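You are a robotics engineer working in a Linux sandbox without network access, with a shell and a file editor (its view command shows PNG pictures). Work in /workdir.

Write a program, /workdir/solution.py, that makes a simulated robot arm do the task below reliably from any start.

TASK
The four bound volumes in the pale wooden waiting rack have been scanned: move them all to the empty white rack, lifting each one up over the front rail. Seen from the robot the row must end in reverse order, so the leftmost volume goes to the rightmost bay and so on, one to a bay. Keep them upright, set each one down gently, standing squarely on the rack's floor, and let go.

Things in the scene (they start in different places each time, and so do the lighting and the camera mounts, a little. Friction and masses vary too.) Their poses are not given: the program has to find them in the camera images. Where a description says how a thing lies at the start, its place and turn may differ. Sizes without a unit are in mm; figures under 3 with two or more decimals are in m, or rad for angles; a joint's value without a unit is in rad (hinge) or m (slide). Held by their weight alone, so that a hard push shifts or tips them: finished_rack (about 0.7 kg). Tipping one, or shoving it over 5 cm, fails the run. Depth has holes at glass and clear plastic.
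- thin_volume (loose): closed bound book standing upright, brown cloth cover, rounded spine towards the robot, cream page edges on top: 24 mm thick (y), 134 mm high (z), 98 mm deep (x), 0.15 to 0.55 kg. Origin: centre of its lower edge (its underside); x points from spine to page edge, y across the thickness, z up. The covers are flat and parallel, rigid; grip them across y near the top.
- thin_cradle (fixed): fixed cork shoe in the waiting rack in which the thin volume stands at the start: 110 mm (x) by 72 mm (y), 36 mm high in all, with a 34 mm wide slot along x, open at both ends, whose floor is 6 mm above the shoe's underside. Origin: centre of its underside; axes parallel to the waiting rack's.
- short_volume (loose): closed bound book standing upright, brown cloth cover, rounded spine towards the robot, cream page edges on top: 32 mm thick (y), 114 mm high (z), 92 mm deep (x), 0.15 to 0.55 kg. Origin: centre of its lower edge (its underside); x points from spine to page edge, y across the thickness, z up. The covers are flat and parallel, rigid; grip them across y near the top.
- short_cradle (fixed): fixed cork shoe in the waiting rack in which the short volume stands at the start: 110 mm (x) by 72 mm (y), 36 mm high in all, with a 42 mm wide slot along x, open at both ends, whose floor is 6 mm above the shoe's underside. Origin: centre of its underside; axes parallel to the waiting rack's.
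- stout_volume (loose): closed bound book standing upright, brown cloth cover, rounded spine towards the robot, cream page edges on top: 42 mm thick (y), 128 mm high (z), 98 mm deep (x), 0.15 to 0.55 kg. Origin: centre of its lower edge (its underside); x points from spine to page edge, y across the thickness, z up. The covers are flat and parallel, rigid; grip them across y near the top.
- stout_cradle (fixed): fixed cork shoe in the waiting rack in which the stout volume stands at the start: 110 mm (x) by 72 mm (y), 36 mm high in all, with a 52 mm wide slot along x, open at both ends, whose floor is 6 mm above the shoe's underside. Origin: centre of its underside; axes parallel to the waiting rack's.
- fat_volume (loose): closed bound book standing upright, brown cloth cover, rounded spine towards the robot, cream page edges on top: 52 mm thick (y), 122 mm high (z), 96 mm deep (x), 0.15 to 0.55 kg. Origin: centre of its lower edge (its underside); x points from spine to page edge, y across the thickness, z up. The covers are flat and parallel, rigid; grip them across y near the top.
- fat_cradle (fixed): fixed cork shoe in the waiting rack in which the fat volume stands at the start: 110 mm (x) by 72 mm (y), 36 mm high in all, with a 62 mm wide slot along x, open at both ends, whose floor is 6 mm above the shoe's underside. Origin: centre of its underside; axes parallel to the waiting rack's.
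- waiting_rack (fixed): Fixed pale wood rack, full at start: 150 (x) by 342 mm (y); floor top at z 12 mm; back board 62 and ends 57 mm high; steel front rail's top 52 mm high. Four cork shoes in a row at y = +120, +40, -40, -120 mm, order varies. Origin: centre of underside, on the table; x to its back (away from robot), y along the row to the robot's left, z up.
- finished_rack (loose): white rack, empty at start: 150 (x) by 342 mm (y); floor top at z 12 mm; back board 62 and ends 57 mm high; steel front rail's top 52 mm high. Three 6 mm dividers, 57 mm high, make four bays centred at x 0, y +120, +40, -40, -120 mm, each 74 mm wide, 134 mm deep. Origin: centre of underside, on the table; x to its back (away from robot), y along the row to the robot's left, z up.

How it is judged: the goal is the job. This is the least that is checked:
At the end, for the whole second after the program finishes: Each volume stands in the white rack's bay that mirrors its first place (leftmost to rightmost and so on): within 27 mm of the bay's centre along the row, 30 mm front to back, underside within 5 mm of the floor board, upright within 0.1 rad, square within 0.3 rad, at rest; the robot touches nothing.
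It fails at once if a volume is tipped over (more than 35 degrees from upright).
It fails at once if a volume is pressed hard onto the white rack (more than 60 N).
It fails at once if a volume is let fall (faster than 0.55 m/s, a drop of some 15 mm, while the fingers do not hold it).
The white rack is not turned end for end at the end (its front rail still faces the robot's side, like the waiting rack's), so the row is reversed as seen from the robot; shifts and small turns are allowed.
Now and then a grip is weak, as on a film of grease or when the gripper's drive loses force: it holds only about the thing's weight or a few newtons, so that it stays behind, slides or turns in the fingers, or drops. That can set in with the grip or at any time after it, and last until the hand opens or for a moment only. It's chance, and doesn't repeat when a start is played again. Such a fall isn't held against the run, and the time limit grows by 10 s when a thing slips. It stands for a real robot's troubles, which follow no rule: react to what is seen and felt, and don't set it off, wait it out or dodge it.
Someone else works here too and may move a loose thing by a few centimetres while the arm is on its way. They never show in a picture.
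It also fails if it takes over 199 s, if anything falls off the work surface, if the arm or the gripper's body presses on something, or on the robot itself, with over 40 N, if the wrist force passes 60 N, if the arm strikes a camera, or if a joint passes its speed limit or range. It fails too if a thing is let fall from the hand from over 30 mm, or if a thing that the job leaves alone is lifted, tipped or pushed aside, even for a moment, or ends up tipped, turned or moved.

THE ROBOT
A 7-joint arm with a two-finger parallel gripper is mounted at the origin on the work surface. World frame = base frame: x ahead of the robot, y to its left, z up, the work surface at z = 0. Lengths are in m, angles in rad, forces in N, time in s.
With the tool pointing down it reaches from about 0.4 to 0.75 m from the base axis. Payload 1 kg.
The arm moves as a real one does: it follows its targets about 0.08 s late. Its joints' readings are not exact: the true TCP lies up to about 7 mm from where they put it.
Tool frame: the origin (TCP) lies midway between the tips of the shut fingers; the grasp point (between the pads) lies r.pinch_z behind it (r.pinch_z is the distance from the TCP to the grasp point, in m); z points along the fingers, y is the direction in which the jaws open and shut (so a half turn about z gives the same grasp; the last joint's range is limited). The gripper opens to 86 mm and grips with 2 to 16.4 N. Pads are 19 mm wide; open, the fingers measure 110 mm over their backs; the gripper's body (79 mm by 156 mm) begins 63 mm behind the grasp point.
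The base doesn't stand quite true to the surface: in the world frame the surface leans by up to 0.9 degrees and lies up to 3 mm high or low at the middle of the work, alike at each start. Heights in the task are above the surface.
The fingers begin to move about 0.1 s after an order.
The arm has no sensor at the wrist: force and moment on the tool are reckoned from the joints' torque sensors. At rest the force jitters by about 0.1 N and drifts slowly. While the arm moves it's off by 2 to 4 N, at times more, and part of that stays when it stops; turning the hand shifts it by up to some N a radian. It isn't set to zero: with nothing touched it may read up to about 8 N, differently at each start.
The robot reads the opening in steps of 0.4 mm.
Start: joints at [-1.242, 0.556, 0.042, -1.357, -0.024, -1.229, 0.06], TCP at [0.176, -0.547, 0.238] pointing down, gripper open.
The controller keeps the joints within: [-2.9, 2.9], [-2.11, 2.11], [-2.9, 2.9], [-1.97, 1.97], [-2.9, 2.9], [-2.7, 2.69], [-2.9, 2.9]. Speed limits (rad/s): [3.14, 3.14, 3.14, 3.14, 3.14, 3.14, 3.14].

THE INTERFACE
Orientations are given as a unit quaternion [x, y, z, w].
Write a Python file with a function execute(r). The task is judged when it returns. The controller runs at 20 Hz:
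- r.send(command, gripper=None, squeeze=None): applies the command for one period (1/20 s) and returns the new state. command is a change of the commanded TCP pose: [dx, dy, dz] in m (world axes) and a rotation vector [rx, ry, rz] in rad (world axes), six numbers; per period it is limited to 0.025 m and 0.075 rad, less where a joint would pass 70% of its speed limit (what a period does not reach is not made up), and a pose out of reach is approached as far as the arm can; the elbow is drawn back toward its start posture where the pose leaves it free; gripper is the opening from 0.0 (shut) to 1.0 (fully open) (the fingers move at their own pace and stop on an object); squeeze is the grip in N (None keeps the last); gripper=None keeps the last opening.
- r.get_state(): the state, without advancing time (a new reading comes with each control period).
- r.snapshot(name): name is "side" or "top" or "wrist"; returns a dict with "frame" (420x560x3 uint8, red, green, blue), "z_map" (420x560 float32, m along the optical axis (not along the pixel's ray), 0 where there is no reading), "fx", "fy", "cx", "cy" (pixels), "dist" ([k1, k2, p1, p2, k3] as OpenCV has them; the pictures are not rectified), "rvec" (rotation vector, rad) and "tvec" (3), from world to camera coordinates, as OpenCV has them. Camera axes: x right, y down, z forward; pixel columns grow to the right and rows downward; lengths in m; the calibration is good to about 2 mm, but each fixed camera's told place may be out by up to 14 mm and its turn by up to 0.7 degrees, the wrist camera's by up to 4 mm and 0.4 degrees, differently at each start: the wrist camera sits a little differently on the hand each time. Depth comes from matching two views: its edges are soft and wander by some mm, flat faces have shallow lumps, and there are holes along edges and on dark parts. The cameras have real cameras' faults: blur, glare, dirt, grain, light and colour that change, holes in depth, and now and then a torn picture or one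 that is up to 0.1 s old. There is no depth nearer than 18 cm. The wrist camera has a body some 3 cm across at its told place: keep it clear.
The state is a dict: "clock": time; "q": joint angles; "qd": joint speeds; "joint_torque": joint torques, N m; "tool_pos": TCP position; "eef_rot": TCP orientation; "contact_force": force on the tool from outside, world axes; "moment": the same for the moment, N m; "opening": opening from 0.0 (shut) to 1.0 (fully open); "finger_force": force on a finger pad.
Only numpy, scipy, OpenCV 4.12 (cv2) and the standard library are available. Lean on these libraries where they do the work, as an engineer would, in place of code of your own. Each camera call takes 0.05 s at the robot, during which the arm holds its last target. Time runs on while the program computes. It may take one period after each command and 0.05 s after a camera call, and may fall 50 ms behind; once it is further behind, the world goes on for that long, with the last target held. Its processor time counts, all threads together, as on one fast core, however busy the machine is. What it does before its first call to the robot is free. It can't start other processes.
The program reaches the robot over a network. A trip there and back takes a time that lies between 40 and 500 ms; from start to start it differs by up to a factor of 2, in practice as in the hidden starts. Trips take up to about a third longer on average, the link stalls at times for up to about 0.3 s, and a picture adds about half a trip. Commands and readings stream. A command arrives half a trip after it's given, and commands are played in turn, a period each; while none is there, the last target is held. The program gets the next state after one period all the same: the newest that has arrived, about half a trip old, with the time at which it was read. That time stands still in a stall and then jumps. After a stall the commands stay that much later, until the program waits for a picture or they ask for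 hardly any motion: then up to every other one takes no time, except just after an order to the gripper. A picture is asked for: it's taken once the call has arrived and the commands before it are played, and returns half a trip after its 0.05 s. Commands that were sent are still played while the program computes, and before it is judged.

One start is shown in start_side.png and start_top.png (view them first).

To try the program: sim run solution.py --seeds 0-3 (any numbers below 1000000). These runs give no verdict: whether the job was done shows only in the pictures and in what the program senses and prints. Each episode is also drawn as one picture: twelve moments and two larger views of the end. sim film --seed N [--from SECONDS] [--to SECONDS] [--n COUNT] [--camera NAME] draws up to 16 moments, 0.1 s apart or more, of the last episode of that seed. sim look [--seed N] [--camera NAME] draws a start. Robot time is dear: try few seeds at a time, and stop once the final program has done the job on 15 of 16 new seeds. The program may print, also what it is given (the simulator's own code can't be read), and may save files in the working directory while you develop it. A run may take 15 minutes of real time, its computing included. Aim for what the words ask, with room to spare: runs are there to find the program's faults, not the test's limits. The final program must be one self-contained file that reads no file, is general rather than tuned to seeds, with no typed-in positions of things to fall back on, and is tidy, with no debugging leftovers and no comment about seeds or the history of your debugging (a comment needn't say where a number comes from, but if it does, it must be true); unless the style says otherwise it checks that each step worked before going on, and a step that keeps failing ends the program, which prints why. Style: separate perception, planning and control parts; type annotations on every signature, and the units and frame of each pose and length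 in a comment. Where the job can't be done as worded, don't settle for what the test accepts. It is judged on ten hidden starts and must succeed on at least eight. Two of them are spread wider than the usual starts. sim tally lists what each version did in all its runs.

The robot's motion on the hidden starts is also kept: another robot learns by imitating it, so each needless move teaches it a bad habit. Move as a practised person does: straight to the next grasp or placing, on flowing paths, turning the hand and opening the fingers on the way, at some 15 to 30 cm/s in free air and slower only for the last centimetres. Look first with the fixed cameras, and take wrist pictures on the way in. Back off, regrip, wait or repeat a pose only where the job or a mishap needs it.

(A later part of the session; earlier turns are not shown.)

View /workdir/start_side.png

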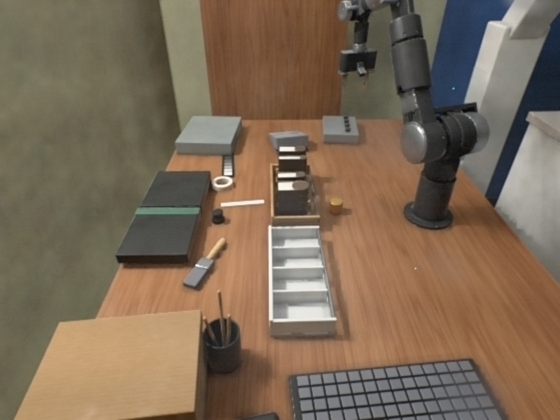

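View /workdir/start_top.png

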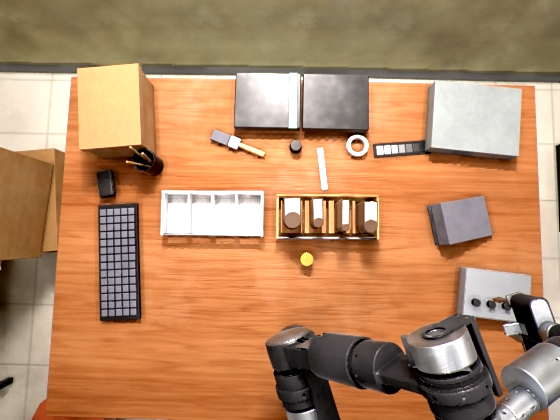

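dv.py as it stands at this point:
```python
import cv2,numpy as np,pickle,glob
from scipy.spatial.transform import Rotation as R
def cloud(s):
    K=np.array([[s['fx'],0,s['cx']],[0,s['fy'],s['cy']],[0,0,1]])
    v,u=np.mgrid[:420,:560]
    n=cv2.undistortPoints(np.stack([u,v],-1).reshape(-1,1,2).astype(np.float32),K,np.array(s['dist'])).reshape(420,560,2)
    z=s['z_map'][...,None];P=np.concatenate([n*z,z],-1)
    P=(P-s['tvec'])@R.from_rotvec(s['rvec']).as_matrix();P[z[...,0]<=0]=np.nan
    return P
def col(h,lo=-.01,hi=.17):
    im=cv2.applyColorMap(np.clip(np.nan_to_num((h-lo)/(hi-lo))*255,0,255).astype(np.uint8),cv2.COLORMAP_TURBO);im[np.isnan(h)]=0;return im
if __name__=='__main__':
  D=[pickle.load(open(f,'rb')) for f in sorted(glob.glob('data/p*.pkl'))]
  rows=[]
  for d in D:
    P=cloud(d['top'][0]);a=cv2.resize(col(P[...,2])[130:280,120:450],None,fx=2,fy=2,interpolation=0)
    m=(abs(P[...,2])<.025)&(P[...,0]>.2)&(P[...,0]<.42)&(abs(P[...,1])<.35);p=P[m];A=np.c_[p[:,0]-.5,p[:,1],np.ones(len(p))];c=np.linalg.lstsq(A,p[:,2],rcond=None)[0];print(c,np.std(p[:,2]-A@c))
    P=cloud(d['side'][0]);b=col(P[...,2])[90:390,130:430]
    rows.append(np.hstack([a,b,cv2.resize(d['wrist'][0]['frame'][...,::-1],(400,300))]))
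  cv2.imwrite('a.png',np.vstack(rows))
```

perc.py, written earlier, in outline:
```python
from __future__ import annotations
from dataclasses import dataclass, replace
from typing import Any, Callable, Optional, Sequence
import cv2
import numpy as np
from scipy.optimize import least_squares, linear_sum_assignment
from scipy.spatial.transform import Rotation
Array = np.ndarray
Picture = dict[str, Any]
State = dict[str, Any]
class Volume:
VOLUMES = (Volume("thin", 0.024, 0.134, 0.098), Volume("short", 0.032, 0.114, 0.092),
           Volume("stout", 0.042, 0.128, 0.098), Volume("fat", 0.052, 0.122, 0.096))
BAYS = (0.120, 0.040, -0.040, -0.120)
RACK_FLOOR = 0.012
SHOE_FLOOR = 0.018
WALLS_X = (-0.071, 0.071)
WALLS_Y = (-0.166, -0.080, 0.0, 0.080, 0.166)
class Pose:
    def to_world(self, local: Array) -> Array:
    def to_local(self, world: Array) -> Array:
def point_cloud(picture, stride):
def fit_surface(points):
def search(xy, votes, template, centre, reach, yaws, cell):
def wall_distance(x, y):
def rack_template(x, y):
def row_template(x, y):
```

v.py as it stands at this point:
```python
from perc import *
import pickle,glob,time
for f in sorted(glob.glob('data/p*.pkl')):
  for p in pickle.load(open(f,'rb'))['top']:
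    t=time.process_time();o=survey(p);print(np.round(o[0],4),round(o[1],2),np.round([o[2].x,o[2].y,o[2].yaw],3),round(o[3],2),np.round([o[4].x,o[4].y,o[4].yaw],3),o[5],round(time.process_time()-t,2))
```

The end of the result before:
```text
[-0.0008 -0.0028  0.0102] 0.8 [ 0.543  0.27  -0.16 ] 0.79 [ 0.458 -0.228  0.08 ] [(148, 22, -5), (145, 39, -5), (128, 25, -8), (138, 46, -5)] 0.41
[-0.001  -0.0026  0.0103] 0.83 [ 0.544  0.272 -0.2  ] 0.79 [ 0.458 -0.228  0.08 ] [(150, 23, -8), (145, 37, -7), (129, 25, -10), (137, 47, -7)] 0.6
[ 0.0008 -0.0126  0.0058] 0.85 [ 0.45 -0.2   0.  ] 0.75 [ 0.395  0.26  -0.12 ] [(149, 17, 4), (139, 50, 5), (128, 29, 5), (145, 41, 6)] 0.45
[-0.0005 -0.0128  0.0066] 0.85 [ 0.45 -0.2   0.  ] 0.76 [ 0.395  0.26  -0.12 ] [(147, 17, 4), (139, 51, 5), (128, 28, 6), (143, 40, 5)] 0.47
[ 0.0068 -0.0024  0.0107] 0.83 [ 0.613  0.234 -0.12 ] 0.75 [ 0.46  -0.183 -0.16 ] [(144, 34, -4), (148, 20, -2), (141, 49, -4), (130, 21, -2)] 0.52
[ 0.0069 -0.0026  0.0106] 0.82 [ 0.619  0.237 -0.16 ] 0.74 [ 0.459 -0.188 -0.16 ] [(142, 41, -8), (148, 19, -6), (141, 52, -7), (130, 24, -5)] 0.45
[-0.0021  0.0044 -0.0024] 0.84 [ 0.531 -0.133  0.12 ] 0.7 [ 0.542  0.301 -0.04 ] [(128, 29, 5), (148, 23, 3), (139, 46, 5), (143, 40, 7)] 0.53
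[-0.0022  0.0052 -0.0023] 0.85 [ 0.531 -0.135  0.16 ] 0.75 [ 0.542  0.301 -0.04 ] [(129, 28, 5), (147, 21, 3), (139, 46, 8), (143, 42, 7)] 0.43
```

```bash
cd /workdir; cat > log_tail.py <<'E'


# ---- development harness ----
_execute = execute
class _Log:
    def __init__(s, r): s.r=r; s.pinch_z=r.pinch_z; s.ev=[]; s.pics=[]
    def get_state(s): return s.r.get_state()
    def send(s, c, gripper=None, squeeze=None):
        st=s.r.send(c, gripper=gripper, squeeze=squeeze); s.ev.append((np.array(c),gripper,st)); return st
    def snapshot(s, n):
        p=s.r.snapshot(n); s.pics.append((n,len(s.ev),p,s.r.get_state())); return p
def execute(r):
    import pickle, time, os
    L=_Log(r)
    try: _execute(L)
    finally:
        name='/workdir/data/r%d.pkl'%(time.time()*1000%1e10)
        print('log',name)
        pickle.dump({'ev':L.ev,'pics':L.pics},open(name,'wb'))
E
cat > draft_tail.py <<'E'

def down(yaw): return Rotation.from_euler('z',yaw)*Rotation.from_euler('x',np.pi)
class Arm:
    def __init__(s,r):
        s.r=r;s.state=r.get_state();s.sync()
    def sync(s):
        s.state=s.r.get_state();s.p=np.array(s.state['tool_pos']);s.R=Rotation.from_quat(s.state['eef_rot'])
    def step(s,p,R,g=None):
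        s.state=s.r.send(np.r_[p-s.p,(R*s.R.inv()).as_rotvec()],gripper=g,squeeze=16.4);s.p=p;s.R=R
    def go(s,p,yaw,v=.2,g=None,stop=None):
        p0,R0=s.p,s.R;rv=(down(yaw)*R0.inv()).as_rotvec()
        n=int(max(np.linalg.norm(p-p0)/v*1.5,np.linalg.norm(rv)/.7,.3)*20)
        for t in np.arange(1,n+1)/n:
            u=t*t*(3-2*t);s.step(p0+u*(p-p0),Rotation.from_rotvec(rv*u)*R0,g)
            if stop and stop(s.state):return
    def wait(s,n,g=None):
        for _ in range(n):s.step(s.p,s.R,g)
def execute(r):
    a=Arm(r);r.snapshot('wrist')
    plane,_,row,_,rack,f=survey(r.snapshot('top'));print(row,rack,f)
    cost=[[abs(t/1e3-v.height-.018)*2+abs(w/1e3-v.thickness) for v in VOLUMES] for t,w,_ in f]
    ids=linear_sum_assignment(cost)[1]
    order=range(4) if row.y>rack.y else range(3,-1,-1)
    for i in order:
        v=VOLUMES[ids[i]];xy=row.to_world([0,BAYS[i]+f[i][2]/1e3])
        a.go(np.r_[xy,.22],row.yaw,.25,g=min(1,(v.thickness+.024)/.086))
        pic=r.snapshot('wrist');a.sync();P=point_cloud(pic,2)
        l=Pose(*xy,row.yaw).to_local(P[:,:2]);m=(abs(l[:,1])<.04)&(abs(l[:,0])<.08)&(P[:,2]>.11)
        top=np.percentile(P[m,2],70);m&=abs(P[:,2]-top)<.004;top=np.median(P[m,2])
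        lo,hi=np.percentile(l[m],[1,99],axis=0);c=(lo+hi)/2;pl=fit_surface(P)
        print(v,top,c,hi-lo,pl)
        xy=Pose(*xy,row.yaw).to_world(c)
        a.go(np.r_[xy,top+.015],row.yaw,.1)
        a.go(np.r_[xy,top-.0415],row.yaw,.1);a.wait(20,0.)
        zc=.012+v.height-.0415+.16
        a.go(np.r_[xy,zc],row.yaw,.2);a.wait(10)
        xy=rack.to_world([0,-BAYS[i]])
        a.go(np.r_[xy,zc],rack.yaw,.25)
        pic=r.snapshot('wrist');a.sync();P=point_cloud(pic,2);pl=fit_surface(P);h=P[:,2]-P[:,:2]@pl[:2]-pl[2]
        sc,rk=search(P[:,:2],np.where((h>.035)&(h<.07),1.,-1.),rack_template,(rack.x,rack.y),np.array([.04,.035]),rack.yaw+np.arange(-.1,.11,.02),.0025)
        print(sc,rk,pl);xy=rk.to_world([0,-BAYS[i]]);z=xy@pl[:2]+pl[2]+.012+v.height-.0415
        a.go(np.r_[xy,z+.08],rk.yaw,.15);a.go(np.r_[xy,z+.01],rk.yaw,.15);r.snapshot('wrist');f0=a.state['contact_force'][2]
        for k in range(22):
            a.step(a.p-[0,0,.00075],a.R)
            if a.state['contact_force'][2]>f0+7:break
        a.wait(6);a.wait(14,min(1,(v.thickness+.024)/.086))
        a.go(np.r_[xy,.22],rk.yaw,.2)
    r.snapshot('wrist');r.snapshot('top');r.snapshot('side')
E
cat perc.py draft_tail.py log_tail.py > draft.py; sim run draft.py --seeds 0-1
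```

```text
seed 0: ran (68.25 s, 0.74 s of it while the program computed)
  peaks (forces smoothed over 0.04 s; joint_speed as a share of its limit): {'wrist_N': 23.72, 'joint_speed': 0.28}
  printed:
    Pose(x=np.float64(0.5428579605839937), y=np.float64(0.26958114042525344), yaw=np.float64(-0.1599999999999996)) Pose(x=np.float64(0.45793304497993004), y=np.float64(-0.2280869917231853), yaw=np.float64(0.08000000000000063)) [(150, 24, -5), (144, 38, -5), (130, 24, -9), (137, 49, -5)]
    Volume(name='thin', thickness=0.024, height=0.134, depth=0.098) 0.14683344723090905 [-0.01572542  0.00198465] [0.09072982 0.02229342] [-0.01017242 -0.00587054  0.00548849]
    0.20411710441112518 Pose(x=np.float64(0.442181872445699), y=np.float64(-0.2193176950696967), yaw=np.float64(0.08000000000000064)) [-0.01035134  0.00998574  0.00927978]
    Volume(name='stout', thickness=0.042, height=0.128, depth=0.098) 0.1420989886450783 [-0.023377    0.00135613] [0.0900354  0.03951103] [-0.01144414 -0.00520632  0.00590102]
    0.2038693130016327 Pose(x=np.float64(0.44238165918062194), y=np.float64(-0.22180969933545325), yaw=np.float64(0.08000000000000064)) [-0.01172817  0.00925381  0.00862247]
    Volume(name='short', thickness=0.032, height=0.114, depth=0.092) 0.1279977485875671 [-0.0239141   0.00277692] [0.08421327 0.03017433] [-0.01225989 -0.00355038  0.00590485]
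    0.21693359315395355 Pose(x=np.float64(0.44266021684850476), y=np.float64(-0.22399544912070096), yaw=np.float64(0.060000000000000636)) [-0.01242859  0.00768293  0.00757532]
    Volume(name='fat', thickness=0.052, height=0.122, depth=0.096) 0.1381598416728035 [-0.02369849  0.00112202] [0.086872   0.05009356] [-0.01270025 -0.00160137  0.00579246]
    0.21337729692459106 Pose(x=np.float64(0.44016471549866676), y=np.float64(-0.2241453591368996), yaw=np.float64(0.060000000000000636)) [-0.01269314  0.00538579  0.00633858]
    log /workdir/data/r9216364619.pkl
seed 1: ran (62.87 s, 0.79 s of it while the program computed)
  peaks (forces smoothed over 0.04 s; joint_speed as a share of its limit): {'wrist_N': 14.93, 'joint_speed': 0.23}
  printed:
    Pose(x=np.float64(0.5262861391079489), y=np.float64(-0.1355088661364726), yaw=np.float64(0.1600000000000007)) Pose(x=np.float64(0.5420127981227706), y=np.float64(0.300559818682026), yaw=np.float64(-0.03999999999999948)) [(129, 28, 6), (149, 23, 5), (138, 45, 9), (143, 42, 8)]
    Volume(name='stout', thickness=0.042, height=0.128, depth=0.098) 0.14235965513403767 [-0.00504476 -0.01307757] [0.08833419 0.04151498] [-0.00854599  0.00119499  0.00383455]
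    0.34527796506881714 Pose(x=np.float64(0.5390633281055042), y=np.float64(0.27811431519876134), yaw=np.float64(-0.019999999999999463)) [-0.01135233 -0.01083062  0.0059725 ]
    Volume(name='fat', thickness=0.052, height=0.122, depth=0.096) 0.13739492206291062 [ 0.00729477 -0.01404902] [0.08621298 0.04970639] [-1.00497754e-02  9.81931148e-05  3.91244873e-03]
    0.31955021619796753 Pose(x=np.float64(0.5412130114390379), y=np.float64(0.2805758165488065), yaw=np.float64(-0.03999999999999947)) [-0.01318929 -0.00927282  0.00617395]
    Volume(name='thin', thickness=0.024, height=0.134, depth=0.098) 0.14748593241850086 [ 0.01346876 -0.01195543] [0.07203333 0.02307197] [-0.01203491 -0.00055564  0.00432918]
    0.34522125124931335 Pose(x=np.float64(0.5413129847745045), y=np.float64(0.2830738168154589), yaw=np.float64(-0.03999999999999947)) [-0.01350751 -0.0081427   0.00563968]
    Volume(name='short', thickness=0.032, height=0.114, depth=0.092) 0.12721184539391528 [ 0.00376796 -0.0122913 ] [0.07394959 0.03040351] [-0.01386324 -0.00224141  0.00468387]
    0.29018235206604004 Pose(x=np.float64(0.5416628214556373), y=np.float64(0.28306331856536093), yaw=np.float64(-0.019999999999999463)) [-0.01443544 -0.00615298  0.00552733]
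    log /workdir/data/r9216364324.pkl
seed 0 drawn, picture: /workdir/pics/film_6_0.png
seed 1 drawn, picture: /workdir/pics/film_6_1.png
2 run
```

View /workdir/pics/film_6_0.png

```bash
cd /workdir; python3 -c "import matplotlib" ; cat > vl.py <<'E'
from dv import *
import sys
def sheet(f,idx=None,out='a.png',sc=.7):
    d=pickle.load(open(f,'rb'));rows=[]
    for k,(n,i,p,s) in enumerate(d['pics']):
        if idx and k not in idx: continue
        a=np.hstack([p['frame'][...,::-1],col(cloud(p)[...,2])]).copy();cv2.putText(a,f"{k} t={s['clock']:.1f}",(5,25),0,.8,(0,255,0),2)
        rows.append(cv2.resize(a,None,fx=sc,fy=sc,interpolation=cv2.INTER_AREA))
    if len(rows)%2:rows.append(rows[0]*0)
    cv2.imwrite(out,np.vstack([np.hstack(rows[i:i+2]) for i in range(0,len(rows),2)]))
def plot(f,out='b.png',t0=0,t1=1e9):
    d=pickle.load(open(f,'rb'));S=[e[2] for e in d['ev'] if t0<=e[2]['clock']<=t1];t=np.array([s['clock'] for s in S])
    g=lambda k:np.array([s[k] for s in S]).reshape(len(S),-1)
    P=[g('tool_pos')[:,2:],g('tool_pos')[:,:2],g('contact_force')[:,2:],g('contact_force')[:,:2],g('moment'),g('opening')*86,g('finger_force')];N=['z','xy','fz','fxy','moment','open','ff']
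    W,H=1600,170;im=np.full((H*len(P),W,3),255,np.uint8)
    X=lambda x:60+(x-t[0])/(t[-1]-t[0])*(W-70)
    for x in np.arange(np.ceil(t[0]),t[-1],1 if t[-1]-t[0]<30 else 5):cv2.line(im,(int(X(x)),0),(int(X(x)),len(im)),(225,225,225));cv2.putText(im,'%d'%x,(int(X(x)),12),0,.4,(0,0,0))
    for k,p in enumerate(P):
        lo,hi=p.min(),p.max()+1e-9;Y=lambda y:k*H+H-8-(y-lo)/(hi-lo)*(H-20)
        for y in np.linspace(lo,hi,5):cv2.line(im,(60,int(Y(y))),(W,int(Y(y))),(235,235,235));cv2.putText(im,'%.3g'%y,(0,int(Y(y))+4),0,.4,(0,0,0))
        cv2.putText(im,N[k],(70,k*H+30),0,.6,(0,0,0))
        for j in range(p.shape[1]):cv2.polylines(im,[np.c_[X(t),Y(p[:,j])].astype(np.int32)],False,[(0,0,220),(0,150,0),(220,0,0)][j],1,cv2.LINE_AA)
    cv2.imwrite(out,im)
E
python3 -c "
from vl import *
sheet('data/r9216364619.pkl',[2,3,4,5,6,7,11,12,13,14]);plot('data/r9216364619.pkl');plot('data/r9216364324.pkl','c.png')"
```

View /workdir/a.png

View /workdir/b.png

View /workdir/c.png

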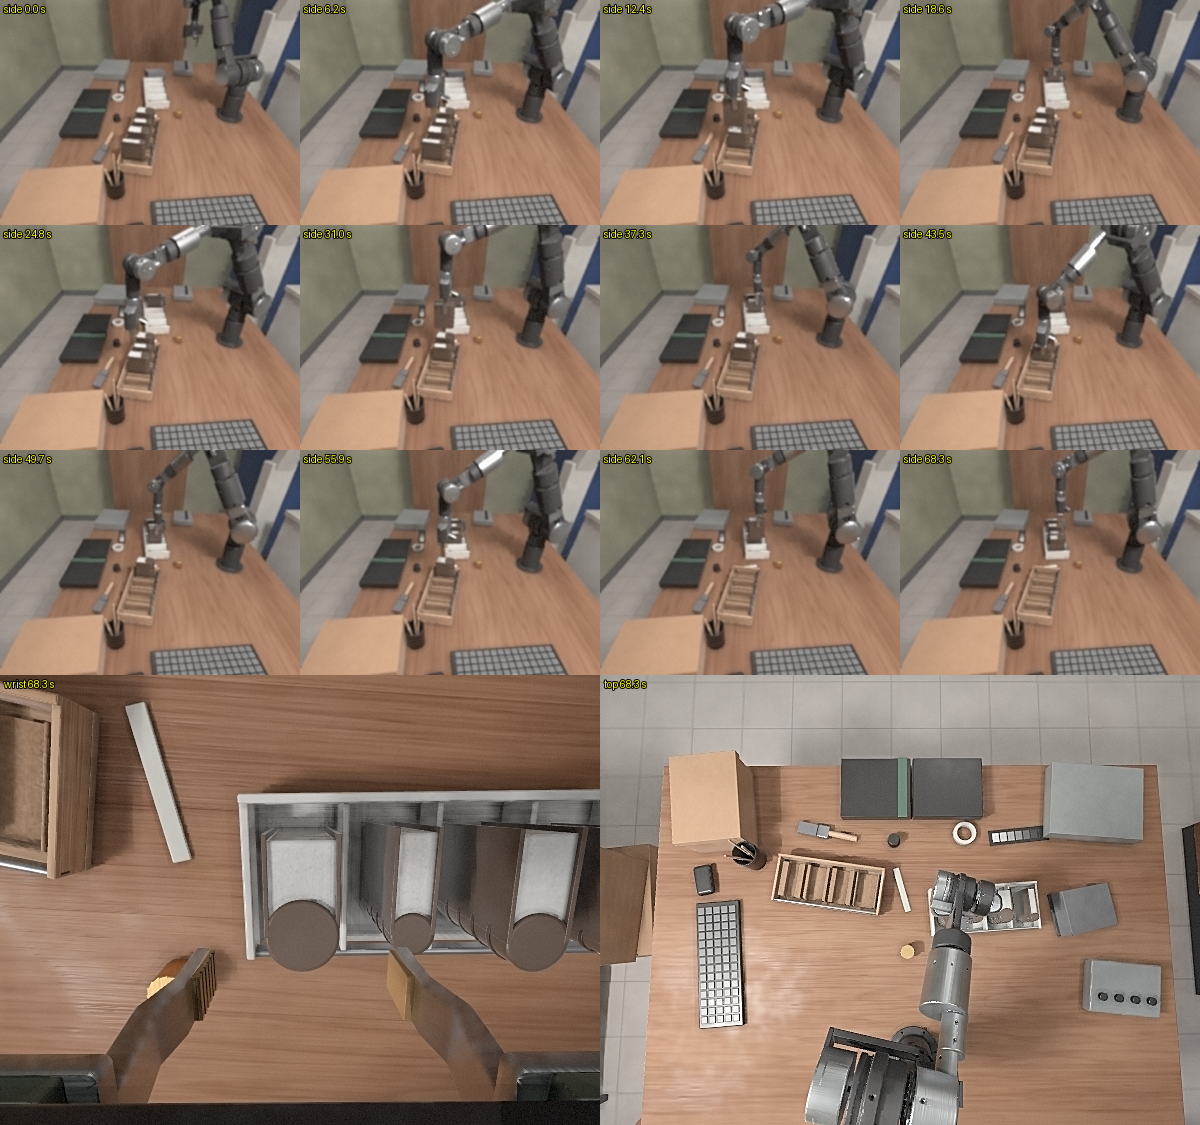

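```text
Traceback (most recent call last):
  File "<string>", line 1, in <module>
    import matplotlib
ModuleNotFoundError: No module named 'matplotlib'
```

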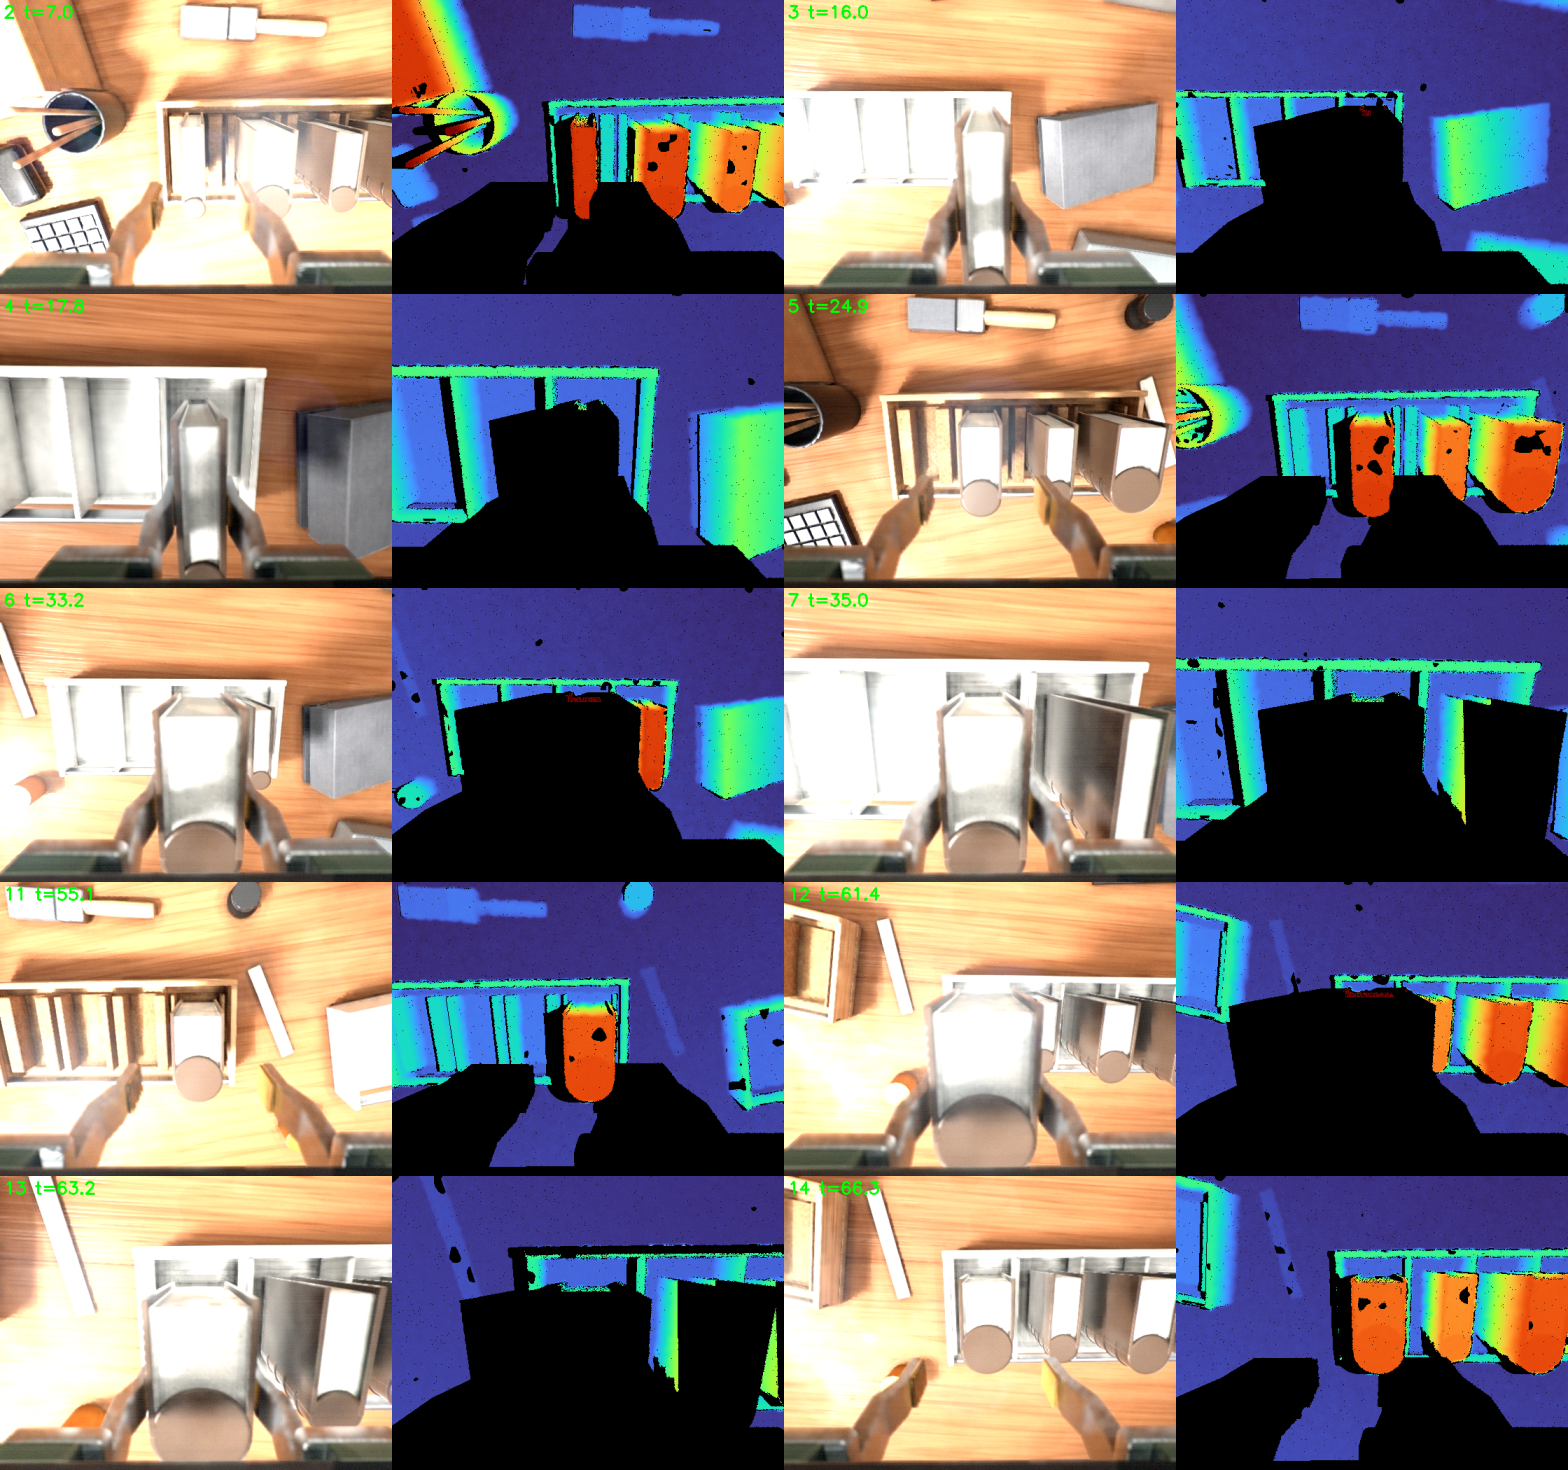

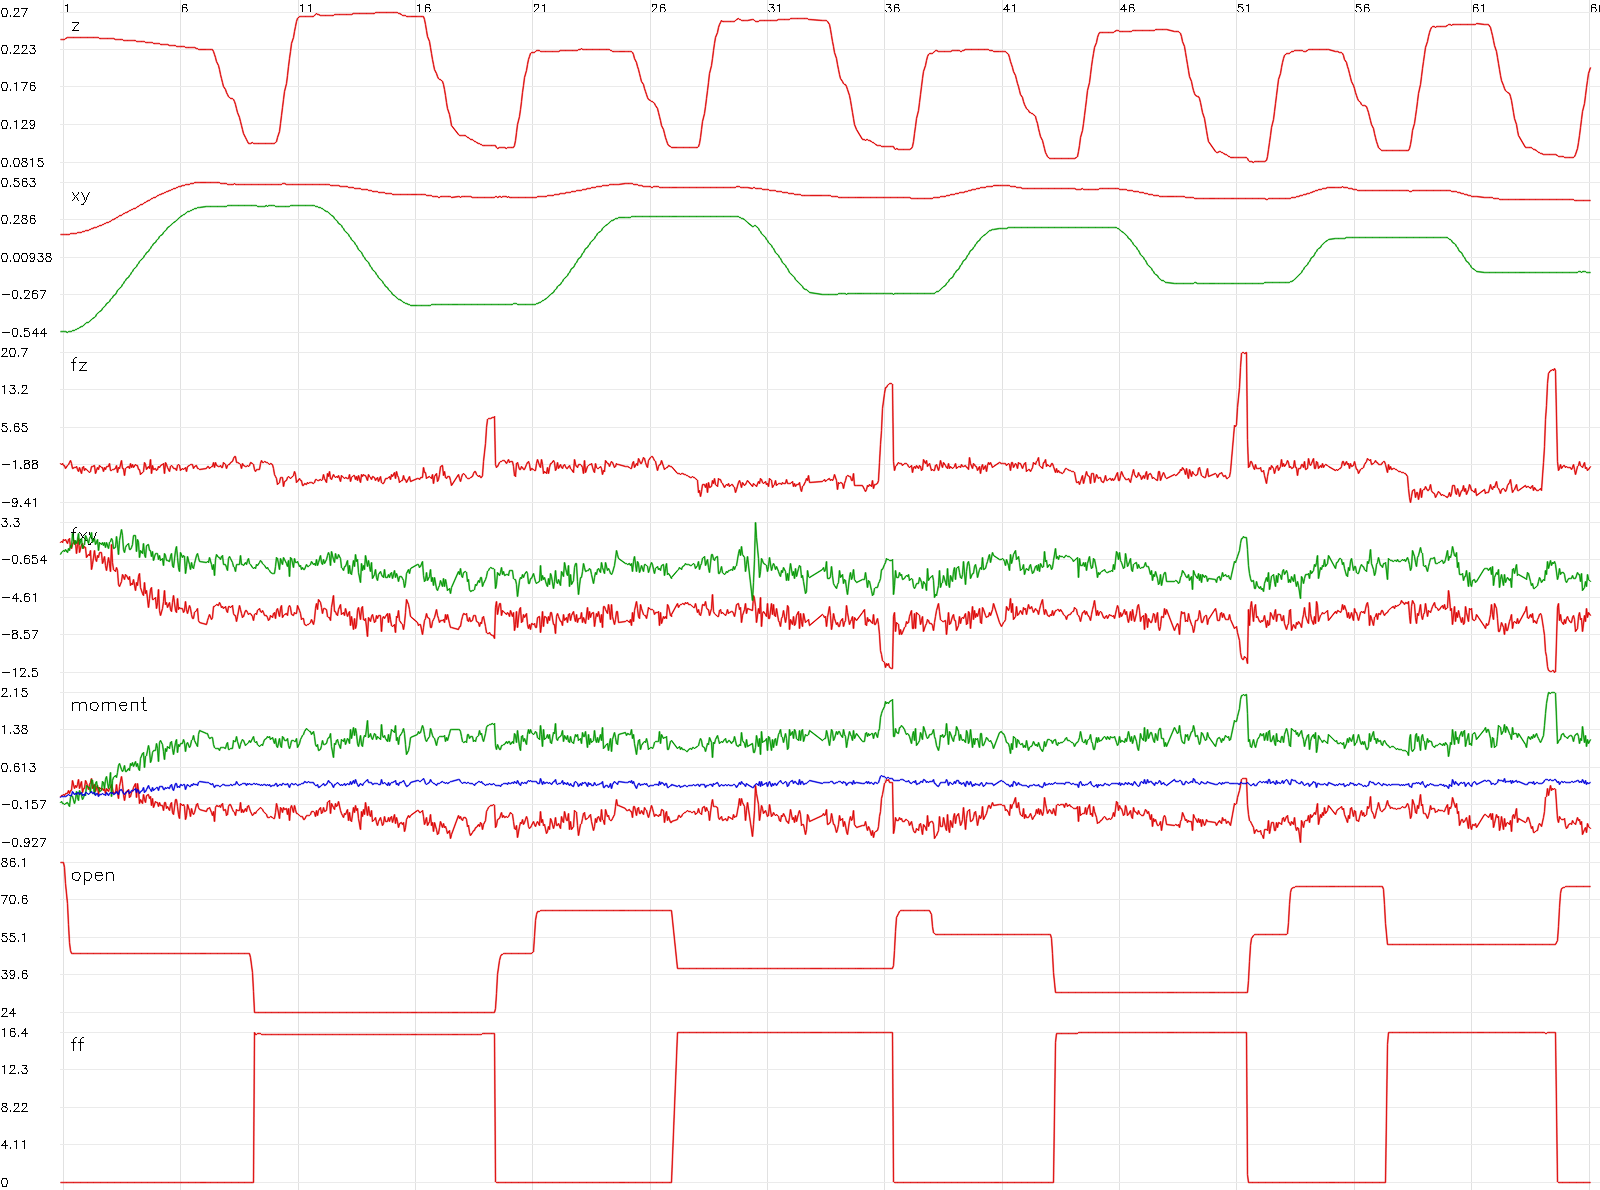

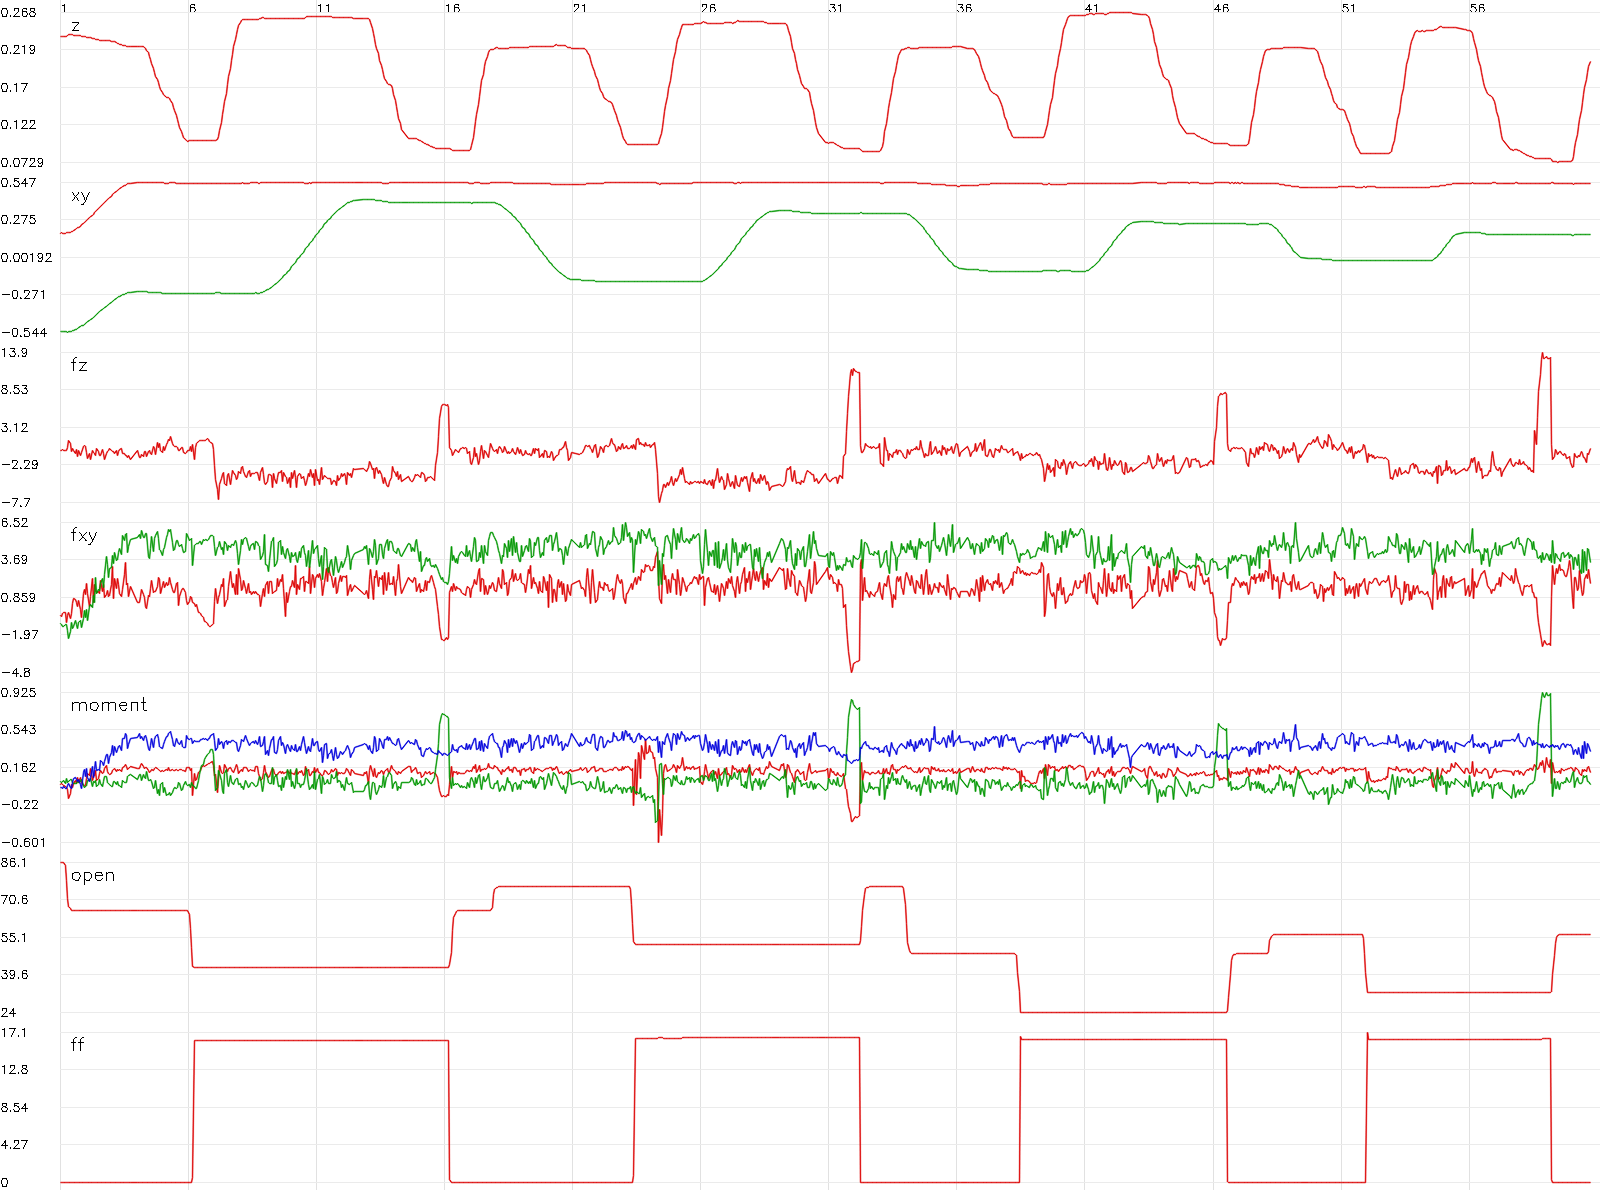

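```bash
cd /workdir; cat > v.py <<'E'
from vl import *
from perc import *
np.set_printoptions(precision=1,suppress=True,linewidth=200)
for f in ['data/r9216364619.pkl','data/r9216364324.pkl']:
    d=pickle.load(open(f,'rb'));ev=d['ev'];s0=d['pics'][0][3]
    C=s0['tool_pos']+np.cumsum([e[0][:3] for e in ev],0)
    Rc=[Rotation.from_quat(s0['eef_rot'])]
    for e in ev:Rc.append(Rotation.from_rotvec(e[0][3:])*Rc[-1])
    L=[]
    for n,i,p,s in d['pics'][2:]:
        Rcam=R.from_rotvec(p['rvec']).inv();pc=-Rcam.apply(p['tvec']);tp=pc-R.from_quat(s['eef_rot']).apply([0.06565,0.00048,-0.14615])
        L.append((i,'pic',(s['tool_pos']-C[i-1])*1e3,(tp-s['tool_pos'])*1e3,(R.from_quat(s['eef_rot'])*Rc[i].inv()).as_rotvec()*1e3,round(s['clock']-ev[i-1][2]['clock'],2)))
    for i in range(1,len(ev)):
        if ev[i][2]['finger_force']>5>=ev[i-1][2]['finger_force']:L.append((i,'grip',(ev[i+4][2]['tool_pos']-C[i])*1e3,[ev[k][1] for k in range(i-14,i)].count(0.)))
    for l in sorted(L,key=lambda x:x[0]):print(*l)
    print(np.array([e[2]['q'] for e in ev]).min(0),np.array([e[2]['q'] for e in ev]).max(0))
    for k in (4,7,10,13):
        i=d['pics'][k][1];print(np.array([[(e[2]['tool_pos'][2]-d['pics'][k][3]['tool_pos'][2])*1e3,e[2]['contact_force'][2]] for e in ev[i+6:i+28]]).T)
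d=pickle.load(open('data/r9216364619.pkl','rb'));ims=[]
for k in (4,7,14,5):
    P=point_cloud(d['pics'][k][2],1);pl=fit_surface(P);h=P[:,2]-P[:,:2]@pl[:2]-pl[2]
    l=(Pose(.442,-.221,.07) if k!=5 else Pose(.525,.273,-.17)).to_local(P[:,:2]);im=np.full((400,800),np.nan);o=np.argsort(h)
    ij=np.round(np.c_[200-l[o,0]*2000,400-l[o,1]*2000]).astype(int);m=(ij>=0).all(1)&(ij<(399,799)).all(1)
    for a in(0,1):
      for b in(0,1):im[ij[m,0]+a,ij[m,1]+b]=h[o][m]
    c=col(im,0,.07 if k<10 and k!=5 else .16)
    for y in WALLS_Y:c[:,int(400-y*2000)]=255
    for x in WALLS_X:c[int(200-x*2000)]=255
    ims.append(c)
cv2.imwrite('a.png',np.vstack([np.hstack(ims[:2]),np.hstack(ims[2:])]))
E
python3 v.py
```

View /workdir/a.png

```text
120 pic [-1.  -2.2  2.8] [ 0.3 -1.9 -0. ] [-2.5 -7.6  2.2] 0.23
161 grip [-1.1 -4.3  2.4] 7
295 pic [-0.1 -3.7  2.9] [-0.   0.1 -0.1] [-1.2 -8.7 -0.6] 0.24
325 pic [-0.2 -3.3  2.2] [-0.  -0.   1.3] [-0.3 -7.4  0.2] 0.23
463 pic [-0.1 -4.   2.9] [-0.1 -0.5 -0.1] [-3.9 -7.9 -1.1] 0.23
507 grip [-0.4 -3.9  2.4] 8
621 pic [-0.2 -3.6  3. ] [-0.1  0.3 -0. ] [-1. -9. -1.] 0.42
651 pic [-0.8 -4.1  2.7] [-0.1  0.   1.2] [-2.6 -6.6 -0.8] 0.24
763 pic [-0.3 -4.   2.9] [-0.3 -0.6  0. ] [-3.8 -7.9 -0.9] 0.23
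810 grip [-0.4 -3.9  2.5] 7
906 pic [-1.4 -5.2  3.7] [-0.2  0.9  0.7] [-3.3 -9.3 -3.8] 0.23
936 pic [-0.4 -3.6  2.6] [-0.3 -0.3  1.6] [-2.8 -7.  -0.5] 0.24
1033 pic [-0.4 -4.5  3.5] [-0.7 -0.8  0.7] [-4.  -8.8 -1.8] 0.26
1077 grip [-0.4 -4.   2.6] 7
1154 pic [ 1.4 -4.2  5.8] [ 0.4  1.2 -0.1] [ -3.7 -14.6   0.6] 0.23
1184 pic [-0.2 -3.1  2.3] [ 0.2 -0.1  3.8] [-1.2 -7.  -0.3] 0.25
1240 pic [-1.5 -2.7  1.2] [-0.5  0.7 -3.3] [ 1.2 -4.9 -0. ] 0.24
1240 pic [-0.9 -3.4  1.8] [-121.5  150.8  819.9] [-0.4 -5.8 -0.6] 0.47
1240 pic [-0.3 -3.7  2.8] [  -1.3 1070.6  342.5] [-1.4 -8.3 -0.6] 0.7
[-1.2  0.2 -0.1 -2.  -0.2 -1.5 -0.7] [ 0.6  0.9  0.3 -0.9  0.1 -0.7  0.9]
[[ -0.6  -1.3  -2.3  -3.2  -4.1  -5.   -5.8  -6.6  -7.4  -8.2  -8.9  -9.7 -10.4 -11.2 -11.9 -12.6 -12.7 -12.7 -12.7 -12.8 -12.7 -12.7]
 [ -4.   -4.5  -4.7  -4.7  -4.7  -4.4  -4.3  -3.8  -3.3  -3.3  -3.8  -4.3  -4.1  -4.5  -4.5  -4.2  -1.3   2.4   5.6   7.1   7.3   7.4]]
[[ -0.9  -1.9  -2.8  -3.6  -4.8  -5.7  -6.4  -7.1  -7.4  -7.5  -7.6  -7.8  -7.8  -7.9  -7.9  -7.9  -7.9  -7.9  -7.9  -7.9  -8.7 -10.9]
 [ -5.9  -6.3  -5.2  -6.7  -5.9  -5.9  -5.7  -5.1  -1.4   2.1   5.    9.4  12.3  13.7  13.6  13.9  14.1  14.3  14.3  14.2  -1.2  -3. ]]
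[[-1.  -2.  -3.  -3.8 -4.7 -5.6 -6.4 -7.1 -7.1 -7.1 -7.5 -7.6 -7.6 -7.6 -7.6 -7.6 -7.6 -7.6 -7.6 -7.6 -7.6 -7.8]
 [-3.9 -4.2 -4.2 -4.7 -4.7 -4.4 -4.2 -3.3 -3.3 -3.3  6.   5.7  6.2  9.6 13.6 17.7 20.5 20.7 20.7 20.5 20.6  3.2]]
[[-0.6 -1.7 -2.7 -3.6 -4.5 -5.3 -6.1 -6.8 -7.6 -8.1 -8.2 -8.2 -8.3 -8.5 -8.5 -8.5 -8.5 -8.5 -8.5 -8.5 -8.5 -9.4]
 [-6.1 -7.  -6.6 -7.  -7.1 -7.1 -6.9 -6.7 -7.2 -1.5  1.7  7.1 10.  14.4 16.4 17.  17.  17.2 17.  17.4 17.  -1.3]]
56 pic [ 1.1 -2.6  3.1] [-0.1  0.  -0.2] [-2.4 -9.   5.1] 0.24
100 grip [-1.1 -3.7  2.6] 8
226 pic [-0.2 -4.2  2.9] [-0.3 -0.5 -0.1] [-3.  -8.3 -1.4] 0.23
257 pic [-0.  -4.6  2.1] [ 0.7 -1.6  1. ] [-3.  -6.9 -2.2] 0.24
385 pic [-0.3 -3.8  3. ] [-0.2  0.3  0. ] [-0.2 -9.1 -1.9] 0.23
429 grip [ 0.5 -3.8  2.8] 8
536 pic [-0.2 -4.   2.9] [-0.1 -0.5 -0.1] [-2.9 -8.2 -1. ] 0.23
567 pic [-0. -5.  2.] [ 0.5 -1.5  1.3] [-3.2 -6.4 -2.9] 0.23
673 pic [-0.4 -3.8  3.8] [-0.5  0.3  1.1] [ -1.  -10.5  -0.6] 0.23
714 grip [ 0.  -3.6  2.5] 7
803 pic [-0.3 -4.   3.2] [-0.4 -0.7  0.4] [-2.6 -8.7 -0.8] 0.25
833 pic [ 0.2 -5.2  2.3] [ 0.2 -1.3  1.1] [-3.1 -7.1 -3.2] 0.24
923 pic [ 0.5 -3.5  4. ] [0.6 0.9 0.5] [ -0.9 -10.5   0.7] 0.25
969 grip [-0.2 -4.3  2.7] 7
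1039 pic [ 0.1 -4.6  4.8] [-0.4 -1.4  1.9] [ -1.3 -11.   -2.1] 0.25
1070 pic [-0.2 -4.8  2.3] [-0.2  0.   1.1] [-3.  -7.  -2.2] 0.25
1133 pic [-1.4 -3.1  2.1] [-0.5  0.1 -2.2] [-2.6 -6.4  0.8] 0.24
1133 pic [-0.7 -4.   2.1] [-257.   -98.9  833.5] [-2.8 -6.5 -0.8] 0.48
1133 pic [-0.3 -4.   2.5] [-109.2  821.4  358.1] [-2.6 -7.5 -1. ] 0.72
[-1.2  0.4 -0.  -1.7 -0.2 -1.5 -0.5] [ 0.6  0.9  0.3 -0.9  0.  -0.8  0.8]
[[ -0.   -0.8  -1.9  -2.9  -3.9  -5.   -5.8  -6.5  -7.2  -8.   -8.9  -9.6 -10.4 -11.2 -11.9 -12.2 -12.3 -12.3 -12.3 -12.3 -12.3 -12.3]
 [ -3.9  -3.8  -4.   -4.2  -3.4  -3.5  -3.9  -4.7  -4.6  -4.2  -4.2  -4.   -4.2  -4.4  -4.5  -2.4  -0.5   1.7   4.4   6.1   6.4   6.3]]
[[ 0.  -0.6 -1.9 -2.8 -4.  -4.9 -5.7 -6.5 -7.  -7.  -7.2 -7.2 -7.3 -7.4 -7.4 -7.4 -7.4 -7.4 -7.4 -7.4 -7.4 -8. ]
 [-4.4 -4.2 -4.1 -5.  -4.5 -3.9 -4.  -4.3 -1.2 -0.7  2.5  5.   7.5 10.8 11.4 10.5 11.6 11.1 11.1 11.1 11.   0.4]]
[[ -0.5  -1.1  -2.4  -3.4  -4.3  -5.1  -6.   -6.8  -7.6  -8.4  -9.1  -9.9 -10.7 -11.4 -12.2 -12.8 -13.1 -13.1 -13.2 -13.1 -13.2 -13.2]
 [ -1.6  -1.5  -1.8  -1.7  -2.1  -2.7  -2.5  -2.4  -2.5  -2.3  -2.4  -2.   -1.9  -1.7  -1.8  -2.3   1.1   3.1   6.    7.6   7.7   7.9]]
[[ -0.4  -1.4  -2.4  -3.4  -4.3  -5.1  -5.9  -6.7  -7.4  -8.3  -9.1  -9.9 -10.5 -11.3 -11.3 -11.4 -11.4 -11.4 -11.5 -11.6 -11.6 -11.6]
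 [ -2.3  -1.5  -2.3  -2.1  -1.8  -2.2  -2.4  -2.6  -3.   -2.7  -3.3  -3.1  -3.4   2.7   0.6   4.6   8.2  10.7  12.8  13.9  13.   13. ]]
```

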